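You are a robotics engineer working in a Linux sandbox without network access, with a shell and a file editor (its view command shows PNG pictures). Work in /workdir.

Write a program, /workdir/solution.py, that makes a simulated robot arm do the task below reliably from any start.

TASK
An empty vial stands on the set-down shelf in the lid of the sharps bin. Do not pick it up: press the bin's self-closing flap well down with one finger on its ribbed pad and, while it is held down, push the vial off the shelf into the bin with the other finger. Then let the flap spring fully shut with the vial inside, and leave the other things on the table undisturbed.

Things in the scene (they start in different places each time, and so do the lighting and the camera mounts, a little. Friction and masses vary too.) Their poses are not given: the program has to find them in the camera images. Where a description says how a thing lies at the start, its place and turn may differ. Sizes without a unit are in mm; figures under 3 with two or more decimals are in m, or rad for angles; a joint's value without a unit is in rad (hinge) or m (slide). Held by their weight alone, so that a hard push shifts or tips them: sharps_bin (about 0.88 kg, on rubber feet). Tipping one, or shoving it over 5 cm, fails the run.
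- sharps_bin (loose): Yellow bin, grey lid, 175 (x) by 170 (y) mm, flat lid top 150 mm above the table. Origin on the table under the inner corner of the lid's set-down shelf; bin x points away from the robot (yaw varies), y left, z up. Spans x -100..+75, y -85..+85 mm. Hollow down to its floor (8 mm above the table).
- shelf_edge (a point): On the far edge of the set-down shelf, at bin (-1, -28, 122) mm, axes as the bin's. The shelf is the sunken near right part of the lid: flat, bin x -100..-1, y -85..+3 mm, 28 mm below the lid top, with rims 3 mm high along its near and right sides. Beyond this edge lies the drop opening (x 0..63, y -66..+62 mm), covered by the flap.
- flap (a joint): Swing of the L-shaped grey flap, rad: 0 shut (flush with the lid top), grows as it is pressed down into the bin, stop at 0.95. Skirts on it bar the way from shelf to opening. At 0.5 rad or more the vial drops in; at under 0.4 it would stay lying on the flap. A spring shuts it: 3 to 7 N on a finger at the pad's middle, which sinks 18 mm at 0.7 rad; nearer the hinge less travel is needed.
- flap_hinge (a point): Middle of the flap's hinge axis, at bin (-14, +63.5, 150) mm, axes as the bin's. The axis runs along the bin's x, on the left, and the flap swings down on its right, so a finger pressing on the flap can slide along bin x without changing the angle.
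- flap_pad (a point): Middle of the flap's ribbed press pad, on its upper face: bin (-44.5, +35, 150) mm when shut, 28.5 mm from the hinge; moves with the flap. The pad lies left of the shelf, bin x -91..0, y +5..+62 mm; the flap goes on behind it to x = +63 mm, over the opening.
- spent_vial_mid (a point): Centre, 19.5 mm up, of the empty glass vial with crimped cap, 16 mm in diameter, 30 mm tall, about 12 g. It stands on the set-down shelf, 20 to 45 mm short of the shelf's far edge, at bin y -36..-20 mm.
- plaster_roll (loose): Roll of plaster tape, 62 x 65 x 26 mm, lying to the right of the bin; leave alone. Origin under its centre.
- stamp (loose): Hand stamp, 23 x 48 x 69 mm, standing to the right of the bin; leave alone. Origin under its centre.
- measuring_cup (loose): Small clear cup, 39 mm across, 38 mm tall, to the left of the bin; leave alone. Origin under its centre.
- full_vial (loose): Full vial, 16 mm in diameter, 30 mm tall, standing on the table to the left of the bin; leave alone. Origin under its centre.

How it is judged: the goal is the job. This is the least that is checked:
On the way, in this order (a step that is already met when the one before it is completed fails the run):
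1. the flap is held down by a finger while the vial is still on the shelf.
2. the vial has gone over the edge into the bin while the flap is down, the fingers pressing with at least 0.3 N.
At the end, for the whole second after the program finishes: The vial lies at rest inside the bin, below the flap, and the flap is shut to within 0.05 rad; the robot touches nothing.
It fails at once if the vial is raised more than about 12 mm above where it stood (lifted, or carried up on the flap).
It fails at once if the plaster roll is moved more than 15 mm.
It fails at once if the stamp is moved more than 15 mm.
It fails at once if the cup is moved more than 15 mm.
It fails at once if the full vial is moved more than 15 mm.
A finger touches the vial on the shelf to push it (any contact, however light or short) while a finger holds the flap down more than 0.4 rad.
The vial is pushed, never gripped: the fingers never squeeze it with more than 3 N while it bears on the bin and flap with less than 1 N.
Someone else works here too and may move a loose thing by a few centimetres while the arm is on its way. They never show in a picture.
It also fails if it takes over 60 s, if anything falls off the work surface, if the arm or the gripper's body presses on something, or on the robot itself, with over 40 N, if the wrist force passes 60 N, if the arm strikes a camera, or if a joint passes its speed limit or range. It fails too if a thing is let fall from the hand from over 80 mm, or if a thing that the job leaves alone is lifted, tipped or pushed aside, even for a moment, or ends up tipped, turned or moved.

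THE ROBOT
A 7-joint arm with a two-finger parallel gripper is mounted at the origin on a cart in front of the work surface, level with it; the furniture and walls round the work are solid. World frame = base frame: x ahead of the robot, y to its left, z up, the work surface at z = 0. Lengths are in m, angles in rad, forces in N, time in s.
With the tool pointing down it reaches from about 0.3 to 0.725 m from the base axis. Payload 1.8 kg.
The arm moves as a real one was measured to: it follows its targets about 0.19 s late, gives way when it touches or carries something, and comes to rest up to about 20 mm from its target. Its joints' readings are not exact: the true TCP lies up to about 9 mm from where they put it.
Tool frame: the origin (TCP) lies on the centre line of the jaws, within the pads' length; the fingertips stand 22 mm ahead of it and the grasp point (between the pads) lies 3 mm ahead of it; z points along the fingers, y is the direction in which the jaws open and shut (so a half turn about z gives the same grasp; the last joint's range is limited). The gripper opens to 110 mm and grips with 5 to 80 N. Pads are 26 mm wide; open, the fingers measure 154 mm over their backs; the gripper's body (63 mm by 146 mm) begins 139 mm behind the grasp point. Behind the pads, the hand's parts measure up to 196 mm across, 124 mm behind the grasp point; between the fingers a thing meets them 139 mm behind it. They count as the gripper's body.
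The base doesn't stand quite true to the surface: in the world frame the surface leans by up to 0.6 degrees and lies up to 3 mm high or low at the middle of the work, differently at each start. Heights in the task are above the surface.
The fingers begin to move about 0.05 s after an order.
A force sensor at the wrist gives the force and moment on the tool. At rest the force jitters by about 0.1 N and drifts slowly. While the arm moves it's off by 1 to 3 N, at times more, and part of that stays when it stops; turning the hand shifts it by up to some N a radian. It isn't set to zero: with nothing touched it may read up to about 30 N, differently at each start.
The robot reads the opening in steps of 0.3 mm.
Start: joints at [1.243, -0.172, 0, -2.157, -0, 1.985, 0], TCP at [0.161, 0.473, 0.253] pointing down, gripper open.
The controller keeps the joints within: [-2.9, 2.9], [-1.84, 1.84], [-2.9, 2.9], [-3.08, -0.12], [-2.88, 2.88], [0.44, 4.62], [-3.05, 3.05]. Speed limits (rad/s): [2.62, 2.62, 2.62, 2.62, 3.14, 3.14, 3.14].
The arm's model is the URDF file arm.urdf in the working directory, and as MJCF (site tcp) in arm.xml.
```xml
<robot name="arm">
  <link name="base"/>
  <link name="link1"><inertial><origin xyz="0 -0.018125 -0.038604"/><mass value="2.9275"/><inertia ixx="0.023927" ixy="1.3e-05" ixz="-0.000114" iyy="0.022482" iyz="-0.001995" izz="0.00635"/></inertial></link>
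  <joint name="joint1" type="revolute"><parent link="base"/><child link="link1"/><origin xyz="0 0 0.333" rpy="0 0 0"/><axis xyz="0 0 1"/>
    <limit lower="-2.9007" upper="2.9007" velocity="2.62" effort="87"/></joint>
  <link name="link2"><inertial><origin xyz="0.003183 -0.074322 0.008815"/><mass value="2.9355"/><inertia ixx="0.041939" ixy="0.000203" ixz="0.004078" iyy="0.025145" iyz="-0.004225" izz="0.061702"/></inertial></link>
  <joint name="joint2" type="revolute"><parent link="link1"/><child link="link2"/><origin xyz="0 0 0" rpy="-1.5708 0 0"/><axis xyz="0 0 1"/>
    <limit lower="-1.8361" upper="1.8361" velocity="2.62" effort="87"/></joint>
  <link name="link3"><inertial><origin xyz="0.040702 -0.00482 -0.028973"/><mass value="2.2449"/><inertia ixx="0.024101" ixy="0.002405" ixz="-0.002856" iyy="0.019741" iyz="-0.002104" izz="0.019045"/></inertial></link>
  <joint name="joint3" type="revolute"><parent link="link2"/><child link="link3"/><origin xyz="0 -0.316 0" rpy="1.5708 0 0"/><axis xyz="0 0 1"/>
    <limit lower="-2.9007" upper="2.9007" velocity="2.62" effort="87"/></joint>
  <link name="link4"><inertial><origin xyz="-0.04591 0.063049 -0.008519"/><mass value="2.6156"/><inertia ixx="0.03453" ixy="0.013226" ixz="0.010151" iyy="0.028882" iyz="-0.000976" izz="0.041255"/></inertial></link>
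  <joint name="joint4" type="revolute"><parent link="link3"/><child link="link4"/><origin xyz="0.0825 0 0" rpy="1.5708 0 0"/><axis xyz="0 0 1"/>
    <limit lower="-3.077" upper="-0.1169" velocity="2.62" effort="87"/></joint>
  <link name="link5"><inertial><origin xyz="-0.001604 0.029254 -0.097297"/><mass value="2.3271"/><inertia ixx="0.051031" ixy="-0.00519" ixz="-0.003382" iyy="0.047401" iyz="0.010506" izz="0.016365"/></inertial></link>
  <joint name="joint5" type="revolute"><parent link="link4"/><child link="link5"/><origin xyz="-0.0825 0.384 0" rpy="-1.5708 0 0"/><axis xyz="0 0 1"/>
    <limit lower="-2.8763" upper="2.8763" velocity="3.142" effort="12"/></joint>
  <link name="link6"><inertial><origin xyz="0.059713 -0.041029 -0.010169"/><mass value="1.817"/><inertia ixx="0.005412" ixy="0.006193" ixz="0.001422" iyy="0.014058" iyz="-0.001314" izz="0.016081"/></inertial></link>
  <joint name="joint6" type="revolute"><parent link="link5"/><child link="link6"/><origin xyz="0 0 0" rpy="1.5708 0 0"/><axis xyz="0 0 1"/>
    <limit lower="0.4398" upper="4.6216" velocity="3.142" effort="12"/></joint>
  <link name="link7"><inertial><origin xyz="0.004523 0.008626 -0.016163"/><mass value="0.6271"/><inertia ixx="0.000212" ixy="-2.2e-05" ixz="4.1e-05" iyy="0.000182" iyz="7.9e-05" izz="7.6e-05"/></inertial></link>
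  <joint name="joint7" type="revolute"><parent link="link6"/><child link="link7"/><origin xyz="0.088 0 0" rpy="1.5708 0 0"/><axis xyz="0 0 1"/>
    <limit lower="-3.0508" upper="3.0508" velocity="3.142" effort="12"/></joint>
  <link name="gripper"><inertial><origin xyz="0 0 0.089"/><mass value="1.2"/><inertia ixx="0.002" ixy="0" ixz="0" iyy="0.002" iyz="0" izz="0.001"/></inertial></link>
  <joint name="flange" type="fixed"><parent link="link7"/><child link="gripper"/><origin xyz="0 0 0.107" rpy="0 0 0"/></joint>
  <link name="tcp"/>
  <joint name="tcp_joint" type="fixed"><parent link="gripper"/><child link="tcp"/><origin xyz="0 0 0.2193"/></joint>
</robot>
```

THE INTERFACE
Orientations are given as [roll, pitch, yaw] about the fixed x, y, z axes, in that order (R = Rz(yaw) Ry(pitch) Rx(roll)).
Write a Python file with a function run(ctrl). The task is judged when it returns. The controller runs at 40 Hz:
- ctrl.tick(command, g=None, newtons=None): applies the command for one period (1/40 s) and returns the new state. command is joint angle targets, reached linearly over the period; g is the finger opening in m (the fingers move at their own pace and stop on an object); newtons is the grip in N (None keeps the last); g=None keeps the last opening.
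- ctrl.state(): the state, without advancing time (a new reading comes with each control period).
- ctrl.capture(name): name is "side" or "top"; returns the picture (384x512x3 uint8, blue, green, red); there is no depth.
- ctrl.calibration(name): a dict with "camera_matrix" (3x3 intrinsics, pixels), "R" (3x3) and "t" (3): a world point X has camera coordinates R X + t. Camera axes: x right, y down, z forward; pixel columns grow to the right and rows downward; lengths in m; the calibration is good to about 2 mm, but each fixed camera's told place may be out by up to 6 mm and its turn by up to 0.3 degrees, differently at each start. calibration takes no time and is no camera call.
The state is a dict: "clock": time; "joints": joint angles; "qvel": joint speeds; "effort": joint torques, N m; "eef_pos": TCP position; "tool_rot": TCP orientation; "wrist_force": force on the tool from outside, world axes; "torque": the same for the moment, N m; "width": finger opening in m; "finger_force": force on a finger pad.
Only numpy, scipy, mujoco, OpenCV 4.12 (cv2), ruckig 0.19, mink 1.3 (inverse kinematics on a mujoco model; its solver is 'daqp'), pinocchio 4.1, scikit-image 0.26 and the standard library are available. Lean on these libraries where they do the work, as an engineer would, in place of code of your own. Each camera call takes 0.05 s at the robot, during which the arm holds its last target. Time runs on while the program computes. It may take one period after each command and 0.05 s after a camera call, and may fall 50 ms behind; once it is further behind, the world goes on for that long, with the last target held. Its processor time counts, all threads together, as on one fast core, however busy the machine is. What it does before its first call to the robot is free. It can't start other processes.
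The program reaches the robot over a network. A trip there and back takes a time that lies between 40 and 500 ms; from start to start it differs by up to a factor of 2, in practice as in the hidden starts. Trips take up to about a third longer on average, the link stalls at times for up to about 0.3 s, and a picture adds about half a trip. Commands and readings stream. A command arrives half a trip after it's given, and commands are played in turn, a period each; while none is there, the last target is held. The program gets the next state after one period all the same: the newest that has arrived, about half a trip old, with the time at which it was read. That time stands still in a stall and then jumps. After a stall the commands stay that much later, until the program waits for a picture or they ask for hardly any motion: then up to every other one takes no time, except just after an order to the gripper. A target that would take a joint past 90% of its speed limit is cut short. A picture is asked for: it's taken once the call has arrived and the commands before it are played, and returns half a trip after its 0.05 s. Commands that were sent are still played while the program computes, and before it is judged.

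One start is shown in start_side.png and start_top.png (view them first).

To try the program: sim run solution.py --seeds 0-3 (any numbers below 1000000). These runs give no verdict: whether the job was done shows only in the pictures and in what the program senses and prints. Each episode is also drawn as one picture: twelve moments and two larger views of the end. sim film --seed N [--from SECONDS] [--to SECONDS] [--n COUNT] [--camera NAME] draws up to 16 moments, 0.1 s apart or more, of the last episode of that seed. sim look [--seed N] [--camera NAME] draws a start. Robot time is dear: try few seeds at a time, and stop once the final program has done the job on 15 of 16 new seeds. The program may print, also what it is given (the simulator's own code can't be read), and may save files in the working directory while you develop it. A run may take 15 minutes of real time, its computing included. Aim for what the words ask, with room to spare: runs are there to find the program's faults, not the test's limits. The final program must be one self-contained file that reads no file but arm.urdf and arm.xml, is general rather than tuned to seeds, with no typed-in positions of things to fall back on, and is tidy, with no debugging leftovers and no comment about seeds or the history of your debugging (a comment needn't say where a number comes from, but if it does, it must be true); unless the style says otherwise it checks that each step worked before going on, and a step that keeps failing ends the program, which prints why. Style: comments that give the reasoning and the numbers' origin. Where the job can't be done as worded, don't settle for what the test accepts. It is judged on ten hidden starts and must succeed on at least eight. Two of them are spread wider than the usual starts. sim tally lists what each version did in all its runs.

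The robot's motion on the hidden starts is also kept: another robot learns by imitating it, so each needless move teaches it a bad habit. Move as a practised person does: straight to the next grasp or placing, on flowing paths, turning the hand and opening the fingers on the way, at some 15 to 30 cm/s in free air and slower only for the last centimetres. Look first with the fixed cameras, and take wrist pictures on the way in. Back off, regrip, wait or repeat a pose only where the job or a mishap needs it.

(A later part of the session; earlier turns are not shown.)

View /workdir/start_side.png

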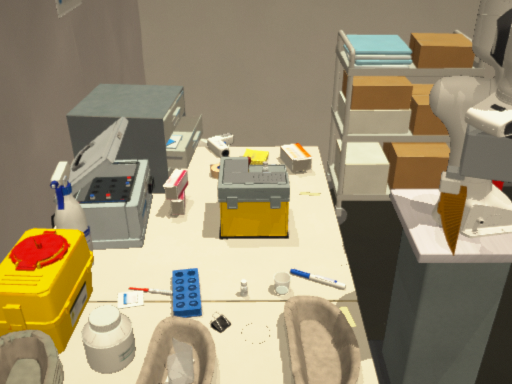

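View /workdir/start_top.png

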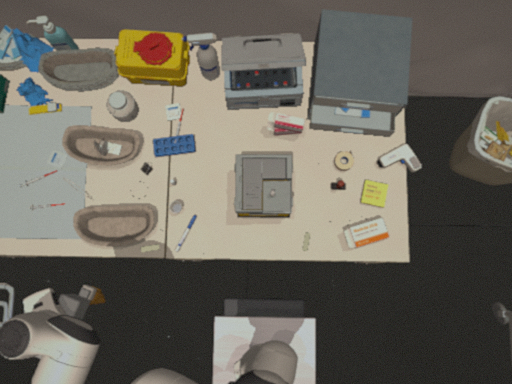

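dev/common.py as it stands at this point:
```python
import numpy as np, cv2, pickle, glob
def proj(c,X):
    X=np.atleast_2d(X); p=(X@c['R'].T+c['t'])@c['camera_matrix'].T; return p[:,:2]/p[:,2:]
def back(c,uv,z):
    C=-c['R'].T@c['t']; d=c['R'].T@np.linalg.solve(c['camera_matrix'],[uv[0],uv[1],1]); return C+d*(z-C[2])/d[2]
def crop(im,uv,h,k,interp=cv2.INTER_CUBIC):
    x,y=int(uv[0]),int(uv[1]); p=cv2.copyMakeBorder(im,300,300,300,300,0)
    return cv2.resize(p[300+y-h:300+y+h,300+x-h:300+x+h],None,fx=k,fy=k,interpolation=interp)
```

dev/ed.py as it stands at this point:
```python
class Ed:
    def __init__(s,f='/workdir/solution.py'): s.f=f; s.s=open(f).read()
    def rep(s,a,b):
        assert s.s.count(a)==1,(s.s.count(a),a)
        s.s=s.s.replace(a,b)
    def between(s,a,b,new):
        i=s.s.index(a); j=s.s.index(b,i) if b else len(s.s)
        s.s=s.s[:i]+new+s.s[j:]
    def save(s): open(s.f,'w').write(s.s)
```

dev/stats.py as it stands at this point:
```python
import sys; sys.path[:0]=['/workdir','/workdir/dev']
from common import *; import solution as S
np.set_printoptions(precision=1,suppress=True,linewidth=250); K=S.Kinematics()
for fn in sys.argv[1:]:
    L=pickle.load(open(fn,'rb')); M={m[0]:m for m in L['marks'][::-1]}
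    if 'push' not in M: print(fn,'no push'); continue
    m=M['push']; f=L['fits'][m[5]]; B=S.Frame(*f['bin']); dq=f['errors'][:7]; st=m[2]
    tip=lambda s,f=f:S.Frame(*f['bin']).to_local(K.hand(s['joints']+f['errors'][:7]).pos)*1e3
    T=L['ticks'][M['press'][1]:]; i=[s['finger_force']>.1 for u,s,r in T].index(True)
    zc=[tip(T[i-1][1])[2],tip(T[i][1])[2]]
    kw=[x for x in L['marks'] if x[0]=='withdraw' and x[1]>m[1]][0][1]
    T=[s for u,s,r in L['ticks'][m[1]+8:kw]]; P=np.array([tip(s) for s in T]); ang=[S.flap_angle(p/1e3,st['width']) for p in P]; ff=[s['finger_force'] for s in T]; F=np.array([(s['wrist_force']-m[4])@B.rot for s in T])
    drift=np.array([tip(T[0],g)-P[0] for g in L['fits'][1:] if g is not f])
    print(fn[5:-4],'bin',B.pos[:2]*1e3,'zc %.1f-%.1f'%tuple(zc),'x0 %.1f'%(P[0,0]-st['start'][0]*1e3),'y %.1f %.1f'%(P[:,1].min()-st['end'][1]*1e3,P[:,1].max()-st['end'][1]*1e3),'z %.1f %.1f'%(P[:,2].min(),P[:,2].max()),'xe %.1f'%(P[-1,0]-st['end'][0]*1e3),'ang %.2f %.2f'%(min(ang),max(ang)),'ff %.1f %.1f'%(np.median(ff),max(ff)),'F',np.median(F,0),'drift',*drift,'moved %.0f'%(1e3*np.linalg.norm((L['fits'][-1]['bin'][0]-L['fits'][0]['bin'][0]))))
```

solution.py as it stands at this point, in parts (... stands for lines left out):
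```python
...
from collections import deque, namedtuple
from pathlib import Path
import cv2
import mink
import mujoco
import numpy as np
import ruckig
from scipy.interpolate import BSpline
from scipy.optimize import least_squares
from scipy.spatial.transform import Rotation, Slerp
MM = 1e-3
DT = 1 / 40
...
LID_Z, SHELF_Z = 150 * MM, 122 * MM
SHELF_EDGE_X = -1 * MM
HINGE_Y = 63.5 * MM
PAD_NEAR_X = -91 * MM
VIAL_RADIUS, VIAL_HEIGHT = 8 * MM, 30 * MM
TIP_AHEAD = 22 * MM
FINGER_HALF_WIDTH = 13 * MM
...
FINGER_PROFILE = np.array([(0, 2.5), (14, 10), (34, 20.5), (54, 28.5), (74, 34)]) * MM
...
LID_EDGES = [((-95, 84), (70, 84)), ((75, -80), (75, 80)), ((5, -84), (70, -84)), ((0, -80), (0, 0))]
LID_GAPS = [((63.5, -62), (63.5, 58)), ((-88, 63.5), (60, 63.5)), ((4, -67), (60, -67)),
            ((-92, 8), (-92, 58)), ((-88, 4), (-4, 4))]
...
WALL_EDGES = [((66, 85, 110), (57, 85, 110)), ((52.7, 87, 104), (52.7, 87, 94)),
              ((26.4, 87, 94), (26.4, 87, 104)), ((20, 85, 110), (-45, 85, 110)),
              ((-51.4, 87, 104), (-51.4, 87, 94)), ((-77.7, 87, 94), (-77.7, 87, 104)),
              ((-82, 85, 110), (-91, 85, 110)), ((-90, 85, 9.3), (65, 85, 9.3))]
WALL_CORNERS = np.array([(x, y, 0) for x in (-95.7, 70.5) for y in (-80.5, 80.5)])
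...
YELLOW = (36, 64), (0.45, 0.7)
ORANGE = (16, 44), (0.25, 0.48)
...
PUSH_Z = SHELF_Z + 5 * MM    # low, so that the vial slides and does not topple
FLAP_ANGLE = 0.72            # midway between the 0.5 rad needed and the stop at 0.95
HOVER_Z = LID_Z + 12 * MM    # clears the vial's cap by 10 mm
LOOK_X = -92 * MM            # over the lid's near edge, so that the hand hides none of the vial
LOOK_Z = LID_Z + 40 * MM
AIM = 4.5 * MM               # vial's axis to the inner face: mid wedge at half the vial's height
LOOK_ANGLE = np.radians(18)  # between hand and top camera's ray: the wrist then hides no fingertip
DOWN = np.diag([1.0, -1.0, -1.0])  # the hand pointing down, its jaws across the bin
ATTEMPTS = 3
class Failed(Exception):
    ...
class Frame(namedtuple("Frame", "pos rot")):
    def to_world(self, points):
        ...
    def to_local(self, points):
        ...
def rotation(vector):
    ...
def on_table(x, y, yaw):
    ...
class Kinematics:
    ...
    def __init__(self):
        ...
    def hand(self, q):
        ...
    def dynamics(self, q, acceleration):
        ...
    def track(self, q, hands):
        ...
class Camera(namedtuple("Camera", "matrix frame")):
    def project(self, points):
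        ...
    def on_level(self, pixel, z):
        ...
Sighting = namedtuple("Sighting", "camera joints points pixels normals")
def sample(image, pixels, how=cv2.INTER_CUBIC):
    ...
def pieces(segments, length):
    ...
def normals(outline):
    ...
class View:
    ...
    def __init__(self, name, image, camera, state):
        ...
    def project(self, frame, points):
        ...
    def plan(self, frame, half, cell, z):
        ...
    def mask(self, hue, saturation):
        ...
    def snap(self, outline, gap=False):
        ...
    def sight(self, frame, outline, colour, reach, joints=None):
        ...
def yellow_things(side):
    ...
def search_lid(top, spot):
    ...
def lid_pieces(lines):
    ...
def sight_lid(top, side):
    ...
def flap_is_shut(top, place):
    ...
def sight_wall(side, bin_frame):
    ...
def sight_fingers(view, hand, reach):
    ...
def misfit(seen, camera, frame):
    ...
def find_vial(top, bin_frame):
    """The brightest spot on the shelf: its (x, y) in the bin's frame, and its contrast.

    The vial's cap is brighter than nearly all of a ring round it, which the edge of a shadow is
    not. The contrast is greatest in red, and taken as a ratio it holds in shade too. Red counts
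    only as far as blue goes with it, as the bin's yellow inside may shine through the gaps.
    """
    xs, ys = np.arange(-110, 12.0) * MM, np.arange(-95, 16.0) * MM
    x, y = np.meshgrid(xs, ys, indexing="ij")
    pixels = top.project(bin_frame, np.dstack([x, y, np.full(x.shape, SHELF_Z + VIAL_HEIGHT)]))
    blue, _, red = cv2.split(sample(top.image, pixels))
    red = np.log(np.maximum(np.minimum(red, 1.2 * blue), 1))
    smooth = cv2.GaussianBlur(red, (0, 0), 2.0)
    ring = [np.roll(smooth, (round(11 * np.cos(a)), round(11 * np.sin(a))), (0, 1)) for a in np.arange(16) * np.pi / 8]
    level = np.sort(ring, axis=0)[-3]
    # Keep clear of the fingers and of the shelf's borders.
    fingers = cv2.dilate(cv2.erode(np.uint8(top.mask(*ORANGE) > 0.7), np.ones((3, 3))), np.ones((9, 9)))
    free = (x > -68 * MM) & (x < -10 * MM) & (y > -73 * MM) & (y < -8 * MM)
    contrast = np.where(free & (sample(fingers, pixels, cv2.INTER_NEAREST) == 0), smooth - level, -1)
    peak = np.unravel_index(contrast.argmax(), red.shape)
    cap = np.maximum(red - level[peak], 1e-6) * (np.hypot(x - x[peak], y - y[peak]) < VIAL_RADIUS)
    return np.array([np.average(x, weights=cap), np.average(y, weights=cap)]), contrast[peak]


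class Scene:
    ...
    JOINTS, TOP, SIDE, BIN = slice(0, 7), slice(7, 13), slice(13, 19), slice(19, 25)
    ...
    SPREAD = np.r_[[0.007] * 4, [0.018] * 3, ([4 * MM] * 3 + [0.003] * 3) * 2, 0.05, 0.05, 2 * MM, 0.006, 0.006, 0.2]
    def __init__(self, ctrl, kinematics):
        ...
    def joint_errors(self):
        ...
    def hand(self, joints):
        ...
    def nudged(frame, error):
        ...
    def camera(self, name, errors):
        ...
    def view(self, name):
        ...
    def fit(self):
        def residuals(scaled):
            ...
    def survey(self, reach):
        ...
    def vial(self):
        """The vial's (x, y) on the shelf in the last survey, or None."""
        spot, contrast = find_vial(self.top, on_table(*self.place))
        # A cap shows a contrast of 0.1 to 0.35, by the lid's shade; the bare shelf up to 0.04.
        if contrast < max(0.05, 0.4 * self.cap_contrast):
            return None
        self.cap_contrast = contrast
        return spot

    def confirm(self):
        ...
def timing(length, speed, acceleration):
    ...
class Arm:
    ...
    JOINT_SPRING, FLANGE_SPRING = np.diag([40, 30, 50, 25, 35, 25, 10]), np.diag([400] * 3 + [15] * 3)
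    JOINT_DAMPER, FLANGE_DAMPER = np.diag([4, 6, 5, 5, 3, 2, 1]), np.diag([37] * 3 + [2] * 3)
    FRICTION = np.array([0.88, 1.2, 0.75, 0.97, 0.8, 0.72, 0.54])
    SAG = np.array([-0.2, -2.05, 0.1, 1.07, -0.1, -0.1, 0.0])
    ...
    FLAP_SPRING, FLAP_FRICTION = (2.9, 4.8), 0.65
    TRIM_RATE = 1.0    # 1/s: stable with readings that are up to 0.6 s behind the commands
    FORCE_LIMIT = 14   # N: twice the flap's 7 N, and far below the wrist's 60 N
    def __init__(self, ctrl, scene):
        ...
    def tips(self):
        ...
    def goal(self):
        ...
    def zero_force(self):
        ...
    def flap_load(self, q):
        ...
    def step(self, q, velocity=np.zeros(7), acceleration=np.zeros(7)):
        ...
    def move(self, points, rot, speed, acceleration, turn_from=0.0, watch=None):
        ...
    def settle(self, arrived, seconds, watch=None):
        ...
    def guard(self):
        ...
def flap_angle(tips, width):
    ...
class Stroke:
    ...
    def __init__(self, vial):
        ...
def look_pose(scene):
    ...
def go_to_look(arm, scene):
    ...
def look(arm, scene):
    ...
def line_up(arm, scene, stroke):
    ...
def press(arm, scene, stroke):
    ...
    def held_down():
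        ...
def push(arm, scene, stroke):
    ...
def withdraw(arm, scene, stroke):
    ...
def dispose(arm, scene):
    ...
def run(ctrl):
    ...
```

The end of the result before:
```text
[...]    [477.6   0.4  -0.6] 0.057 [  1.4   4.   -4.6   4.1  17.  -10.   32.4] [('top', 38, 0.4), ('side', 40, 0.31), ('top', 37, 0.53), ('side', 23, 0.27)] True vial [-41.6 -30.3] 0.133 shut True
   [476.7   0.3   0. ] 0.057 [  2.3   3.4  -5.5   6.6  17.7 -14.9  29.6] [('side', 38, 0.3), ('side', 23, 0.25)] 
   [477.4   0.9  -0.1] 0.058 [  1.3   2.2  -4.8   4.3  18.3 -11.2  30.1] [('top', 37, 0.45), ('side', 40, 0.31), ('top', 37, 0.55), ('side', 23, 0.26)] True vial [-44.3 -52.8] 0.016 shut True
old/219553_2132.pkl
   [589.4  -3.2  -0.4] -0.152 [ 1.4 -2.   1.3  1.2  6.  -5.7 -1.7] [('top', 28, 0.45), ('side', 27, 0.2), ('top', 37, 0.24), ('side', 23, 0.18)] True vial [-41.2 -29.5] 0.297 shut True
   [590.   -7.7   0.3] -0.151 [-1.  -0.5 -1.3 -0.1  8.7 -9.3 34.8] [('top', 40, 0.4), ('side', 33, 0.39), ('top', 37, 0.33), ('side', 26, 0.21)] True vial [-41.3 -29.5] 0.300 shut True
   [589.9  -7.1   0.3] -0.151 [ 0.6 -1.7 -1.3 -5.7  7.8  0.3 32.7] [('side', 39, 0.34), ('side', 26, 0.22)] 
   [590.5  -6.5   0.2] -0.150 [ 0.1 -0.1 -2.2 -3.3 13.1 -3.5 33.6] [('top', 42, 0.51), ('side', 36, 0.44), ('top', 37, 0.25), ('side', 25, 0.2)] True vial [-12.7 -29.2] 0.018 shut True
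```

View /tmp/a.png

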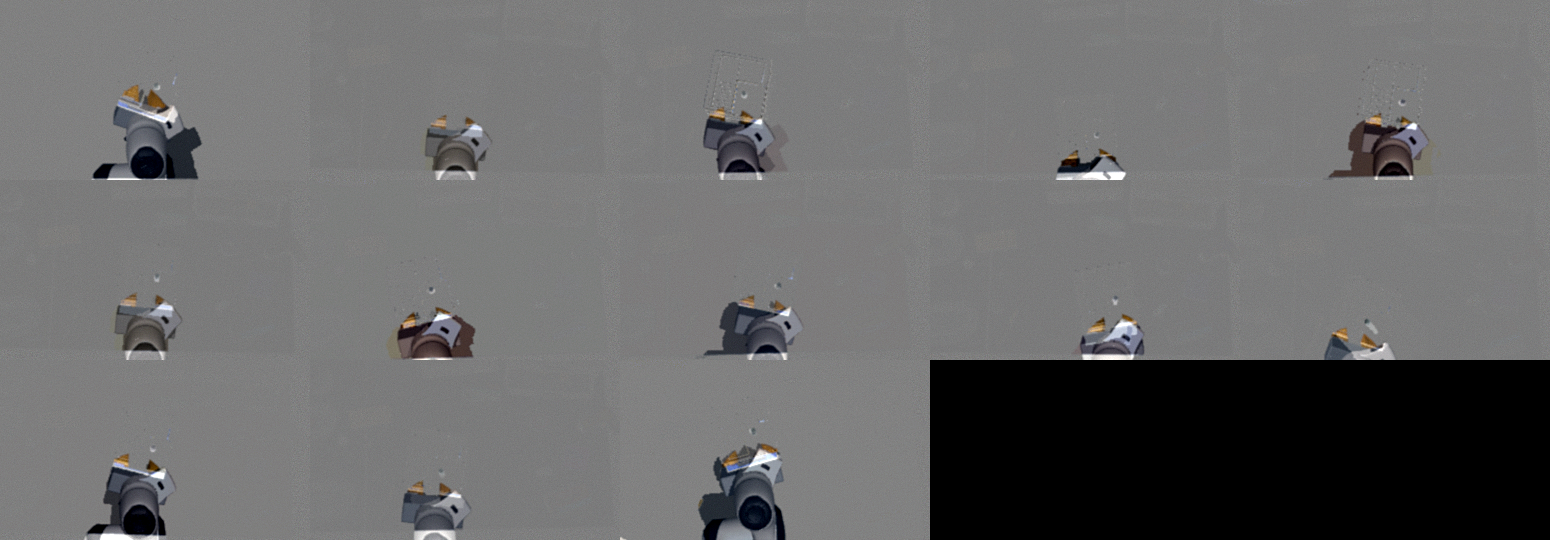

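```bash
cd /workdir; cat > dev/t4.py <<'E'
import sys; sys.path[:0]=['/workdir','/workdir/dev']
from common import *; import solution as S
rows=[]
for fn in sys.argv[1:]:
    L=pickle.load(open(fn,'rb')); f=L['fits'][1]; B=S.Frame(*f['bin']); r=[]
    class C:
        def calibration(s,n): return L['cal'][n]
    sc=S.Scene(C(),None)
    for n,im,s,k in [p for p in L['pics'] if p[0]=='top'][:3]:
        v=S.View(n,im,sc.camera(n,f['errors']),s); x,y=np.meshgrid(np.arange(10,-80,-.5),np.arange(10,-80,-.5),indexing='ij')
        pl=S.sample(v.image,v.project(B,np.dstack([x,y,x*0+152])*1e-3)); r.append(np.clip((pl-np.median(pl,(0,1)))*3+128,0,255).astype(np.uint8))
    print(fn,np.median(pl,(0,1)))
    rows.append(np.vstack(r))
cv2.imwrite('/tmp/b.png',np.hstack(rows))
E
python dev/t4.py runs/*
```

View /tmp/b.png

```text
runs/219804_2389.pkl [152.41852 147.49728 146.19247]
runs/219806_2391.pkl [141.64317 149.86046 158.03717]
runs/219807_2394.pkl [134.34033 137.59267 140.58028]
runs/219807_2396.pkl [145.94685 143.48923 144.9788 ]
runs/219840_2423.pkl [112.32145  111.4812   111.945816]
runs/219842_2426.pkl [167.90726 163.71849 167.11491]
runs/219849_2429.pkl [143.75922 145.20203 141.69008]
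runs/219875_2432.pkl [127.48892 131.17021 131.70912]
```

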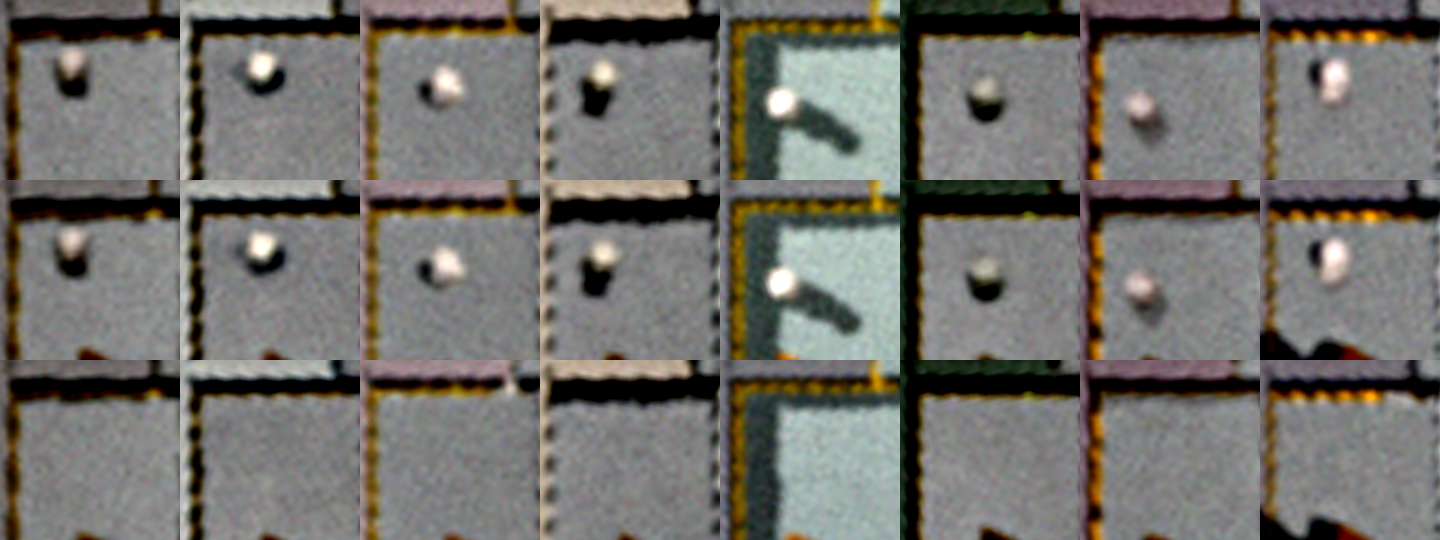

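```bash
cd /workdir/dev; python - <<'E'
from ed import Ed
e=Ed()
e.between("    # Keep clear of the fingers and of","    contrast = np.where",'''    # Keep clear of the fingers and of the gaps at the shelf's borders, through which even a vial
    # in the bin may glint. The shelf lies below the cap's level, so it appears shifted.
    fingers = cv2.dilate(cv2.erode(np.uint8(top.mask(*ORANGE) > 0.7), np.ones((3, 3))), np.ones((9, 9)))
    eye = bin_frame.to_local(top.camera.frame.pos)
    shift = eye[:2] * VIAL_HEIGHT / (eye[2] - SHELF_Z)
    free = (x > -68 * MM) & (x < shift[0] - 7 * MM) & (y > -73 * MM) & (y < min(shift[1], 0) - 7 * MM)
''')
e.rep("""        # A cap shows a contrast of 0.1 to 0.35, by the lid's shade; the bare shelf up to 0.04.
        if contrast < max(0.05, 0.4 * self.cap_contrast):""","""        # A cap shows a contrast of 0.09 to 0.32, by the lid's shade; the bare shelf up to 0.03.
        if contrast < max(0.04, 0.5 * self.cap_contrast):""")
e.save()
E
cd ..; python dev/replay.py runs/* old/2195* | grep -o 'vial.*'| paste -sd' ' | fold -w 200; mv runs/* old/
for spec in "a 1 0.04 0.01 0.1" "b 1 -0.03 -0.03 -0.1" "c 2 -0.03 0 0"; do set -- $spec; cat solution.py dev/wrap_tail.py > inj_$1.py; cat >> inj_$1.py <<E
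_s=Scene.survey; _n=[0]
def survey(self,reach):
    r=_s(self,reach); _n[0]+=1
    if _n[0]==$2: self.bin=Frame(self.bin.pos+[$3,$4,0],rotation([0,0,$5])@self.bin.rot)
    return r
Scene.survey=survey
E
done; sim run inj_a.py --seeds 15; sim run inj_b.py --seeds 16; sim run inj_c.py --seeds 17; python dev/stats.py runs/*; python dev/replay.py runs/*; rm inj_*.py
```

View /tmp/b.png

```text
vial [-19.  -25.9] 0.180 shut True vial [-19.2 -25.7] 0.187 shut True vial [-19.3  -8. ] 0.012 shut True vial [-22.1 -30.7] 0.272 shut True vial [-22.1 -30.6] 0.269 shut True vial [-14.4  -8.5] 0.029 
shut True vial [-30.9 -33.5] 0.253 shut True vial [-31.1 -33.5] 0.243 shut True vial [-10.2  -8.2] 0.016 shut True vial [-25.9 -21.9] 0.212 shut True vial [-25.8 -22. ] 0.212 shut True vial [-16.8 -66
.8] 0.023 shut True vial [-41.2 -20. ] 0.319 shut True vial [-41.4 -20.2] 0.316 shut True vial [-22.3 -30. ] 0.023 shut True vial [-34.1 -32.5] 0.094 shut True vial [-34.1 -32.6] 0.088 shut True vial 
[-13.7 -53.1] 0.015 shut True vial [-41.9 -19.4] 0.165 shut True vial [-41.7 -19.1] 0.170 shut True vial [-18.3  -8.6] 0.023 shut True vial [-27.7 -27.7] 0.270 shut True vial [-27.8 -27.4] 0.264 shut 
True vial [-64.5 -29. ] 0.033 shut True vial [-62.4 -27.4] 0.024 shut True vial [-62.8 -29.8] 0.023 shut True vial [-19.  -25.9] 0.180 shut True vial [-19.1 -25.7] 0.188 shut True vial [-19.2 -25.7] 0
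.181 shut True vial [-19.4 -25.7] 0.174 shut True vial [-35.5 -20.8] 0.217 shut True vial [-35.5 -21. ] 0.222 shut True vial [-36.2 -33. ] 0.016 shut True vial [-41.6 -30.6] 0.136 shut True vial [-41.
6 -30.3] 0.133 shut True vial [-31.7  -6.6] 0.016 shut True vial [-41.2 -29.5] 0.297 shut True vial [-41.3 -29.5] 0.300 shut True vial [-12.7 -28.8] 0.015 shut True
seed 15: ran (13.92 s, 0.71 s of it while the program computed)
  peaks (forces smoothed over 0.04 s; joint_speed as a share of its limit): {'wrist_N': 6.16, 'joint_speed': 0.47}
  printed:
    Done: the vial has left the shelf and the flap is shut.
    /workdir/runs/220083_2666.pkl
seed 15 drawn, picture: /workdir/pics/film_29_15.png
1 run
seed 16: ran (14.26 s, 0.48 s of it while the program computed)
  peaks (forces smoothed over 0.04 s; joint_speed as a share of its limit): {'wrist_N': 5.37, 'joint_speed': 0.5}
  printed:
    Done: the vial has left the shelf and the flap is shut.
    /workdir/runs/220150_2685.pkl
seed 16 drawn, picture: /workdir/pics/film_30_16.png
1 run
seed 17: ran (18.22 s, 0.62 s of it while the program computed)
  peaks (forces smoothed over 0.04 s; joint_speed as a share of its limit): {'wrist_N': 5.35, 'joint_speed': 0.48}
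  printed:
    Backing off: the bin was moved.
    The vial is still on the shelf.
    Done: the vial has left the shelf and the flap is shut.
    /workdir/runs/220207_2704.pkl
seed 17 drawn, picture: /workdir/pics/film_31_17.png
1 run
220083_2666 bin [618.1   8.9] zc 150.7-149.5 x0 -0.1 y 0.1 1.4 z 125.4 128.4 xe -1.5 ang 0.70 0.76 ff 2.4 2.6 F [-3.  -3.4  3.6] drift [-0.1 -0.2  0.4] [-0.5  1.   0.5] moved 4
220150_2685 bin [606.5 -99.1] zc 152.7-151.1 x0 -0.5 y -0.5 1.1 z 125.8 127.6 xe -1.6 ang 0.73 0.75 ff 2.2 2.3 F [-2.2 -2.9  3.2] drift [-1.  -0.6  0.2] [-0.6 -0.3 -0.4] moved 3
220207_2704 bin [ 584.8 -116.1] zc 152.4-151.2 x0 0.7 y -0.8 0.9 z 125.3 127.3 xe 0.2 ang 0.72 0.76 ff 2.2 2.3 F [-2.9 -2.9  3.2] drift [-1.4 -1.1  0.4] [-0.9 -0.6  0.2] [-0.2  0.1 -0.1] moved 3
runs/220083_2666.pkl
   [615.8  10.9  -0.4] -0.310 [ 3.  -1.8  2.9  0.3  7.4 -2.4 -0.4] [('top', 27, 0.32), ('side', 27, 0.25), ('top', 37, 0.35), ('side', 27, 0.1)] True vial [-29.  -33.1] 0.275 shut True
   [618.    8.9   0.2] -0.316 [ 0.1  1.   0.8 -0.2  9.6 -4.1 15.1] [('top', 38, 0.33), ('side', 35, 0.32), ('top', 34, 0.5), ('side', 27, 0.11)] True vial [-28.8 -33.2] 0.283 shut True
   [618.1   8.9   0. ] -0.316 [-0.7  1.8  1.7 -0.9 10.5 -1.8 16.3] [('side', 36, 0.32), ('side', 27, 0.11)] 
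   [617.6   7.8  -0.3] -0.309 [ 2.5 -0.3 -2.9 -3.  13.4 -1.9 17.3] [('top', 36, 0.42), ('side', 35, 0.21), ('top', 36, 0.35), ('side', 27, 0.15)] True vial [-11.8 -43.3] 0.017 shut True
runs/220150_2685.pkl
   [ 607.4 -101.9    0.5] -0.105 [  0.5   0.4   0.5  -2.9   7.9 -12.5   4.6] [('top', 28, 0.26), ('side', 27, 0.23), ('top', 37, 0.4), ('side', 23, 0.21)] True vial [-27.3 -36.2] 0.182 shut True
   [607.  -99.5   1.9] -0.107 [-3.2  5.3  1.6  0.7 15.  -7.8 31. ] [('top', 44, 0.46), ('side', 39, 0.2), ('top', 37, 0.41), ('side', 23, 0.2)] True vial [-27.3 -36.4] 0.188 shut True
   [606.5 -99.1   1.8] -0.107 [-3.3  1.4  2.7 -7.1 17.1  2.2 28. ] [('side', 40, 0.46), ('side', 23, 0.21)] 
   [606.9 -99.    1.9] -0.104 [-2.3  2.1  0.4 -7.  18.9  2.3 25.9] [('top', 38, 0.28), ('side', 40, 0.31), ('top', 36, 0.29), ('side', 23, 0.24)] True vial [-54.8 -42.7] 0.020 shut True
runs/220207_2704.pkl
   [ 582.4 -114.3    0.1] -0.094 [ 3.5 -1.7  3.5 -0.2  7.1 -7.6  2.8] [('top', 25, 0.42), ('side', 26, 0.3), ('top', 37, 0.34), ('side', 23, 0.19)] True vial [-36.8 -30.6] 0.149 shut True
   [ 586.  -116.3    0.5] -0.095 [-2.1  2.4  0.2  1.3 13.5 -8.  27.6] [('top', 44, 0.36), ('side', 39, 0.33), ('top', 36, 0.35), ('side', 23, 0.17)] True vial [-37.1 -30.2] 0.147 shut True
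   [ 585.7 -115.4    0.1] -0.095 [-2.3 -0.7  2.1 -8.1 15.8  5.6 26.8] [('side', 37, 0.3), ('side', 23, 0.15)] 
   [ 585.2 -116.    -0.1] -0.092 [-0.2 -1.2 -2.2 -7.8 21.1  4.3 23.8] [('top', 47, 0.57), ('side', 36, 0.27), ('top', 36, 0.37), ('side', 23, 0.18)] True vial [-37.1 -30.6] 0.151 shut True
   [ 584.6 -116.    -0.1] -0.092 [-0.9 -2.6 -1.6 -9.4 22.2  4.6 22.4] [('side', 39, 0.42), ('side', 23, 0.23)] 
   [ 584.9 -116.1   -0.5] -0.092 [ -1.3  -2.3  -1.2 -10.1  22.5   5.7  23.3] [('top', 43, 0.42), ('side', 41, 0.33), ('top', 36, 0.31), ('side', 23, 0.19)] True vial [-18.4 -35.4] 0.016 shut True
```

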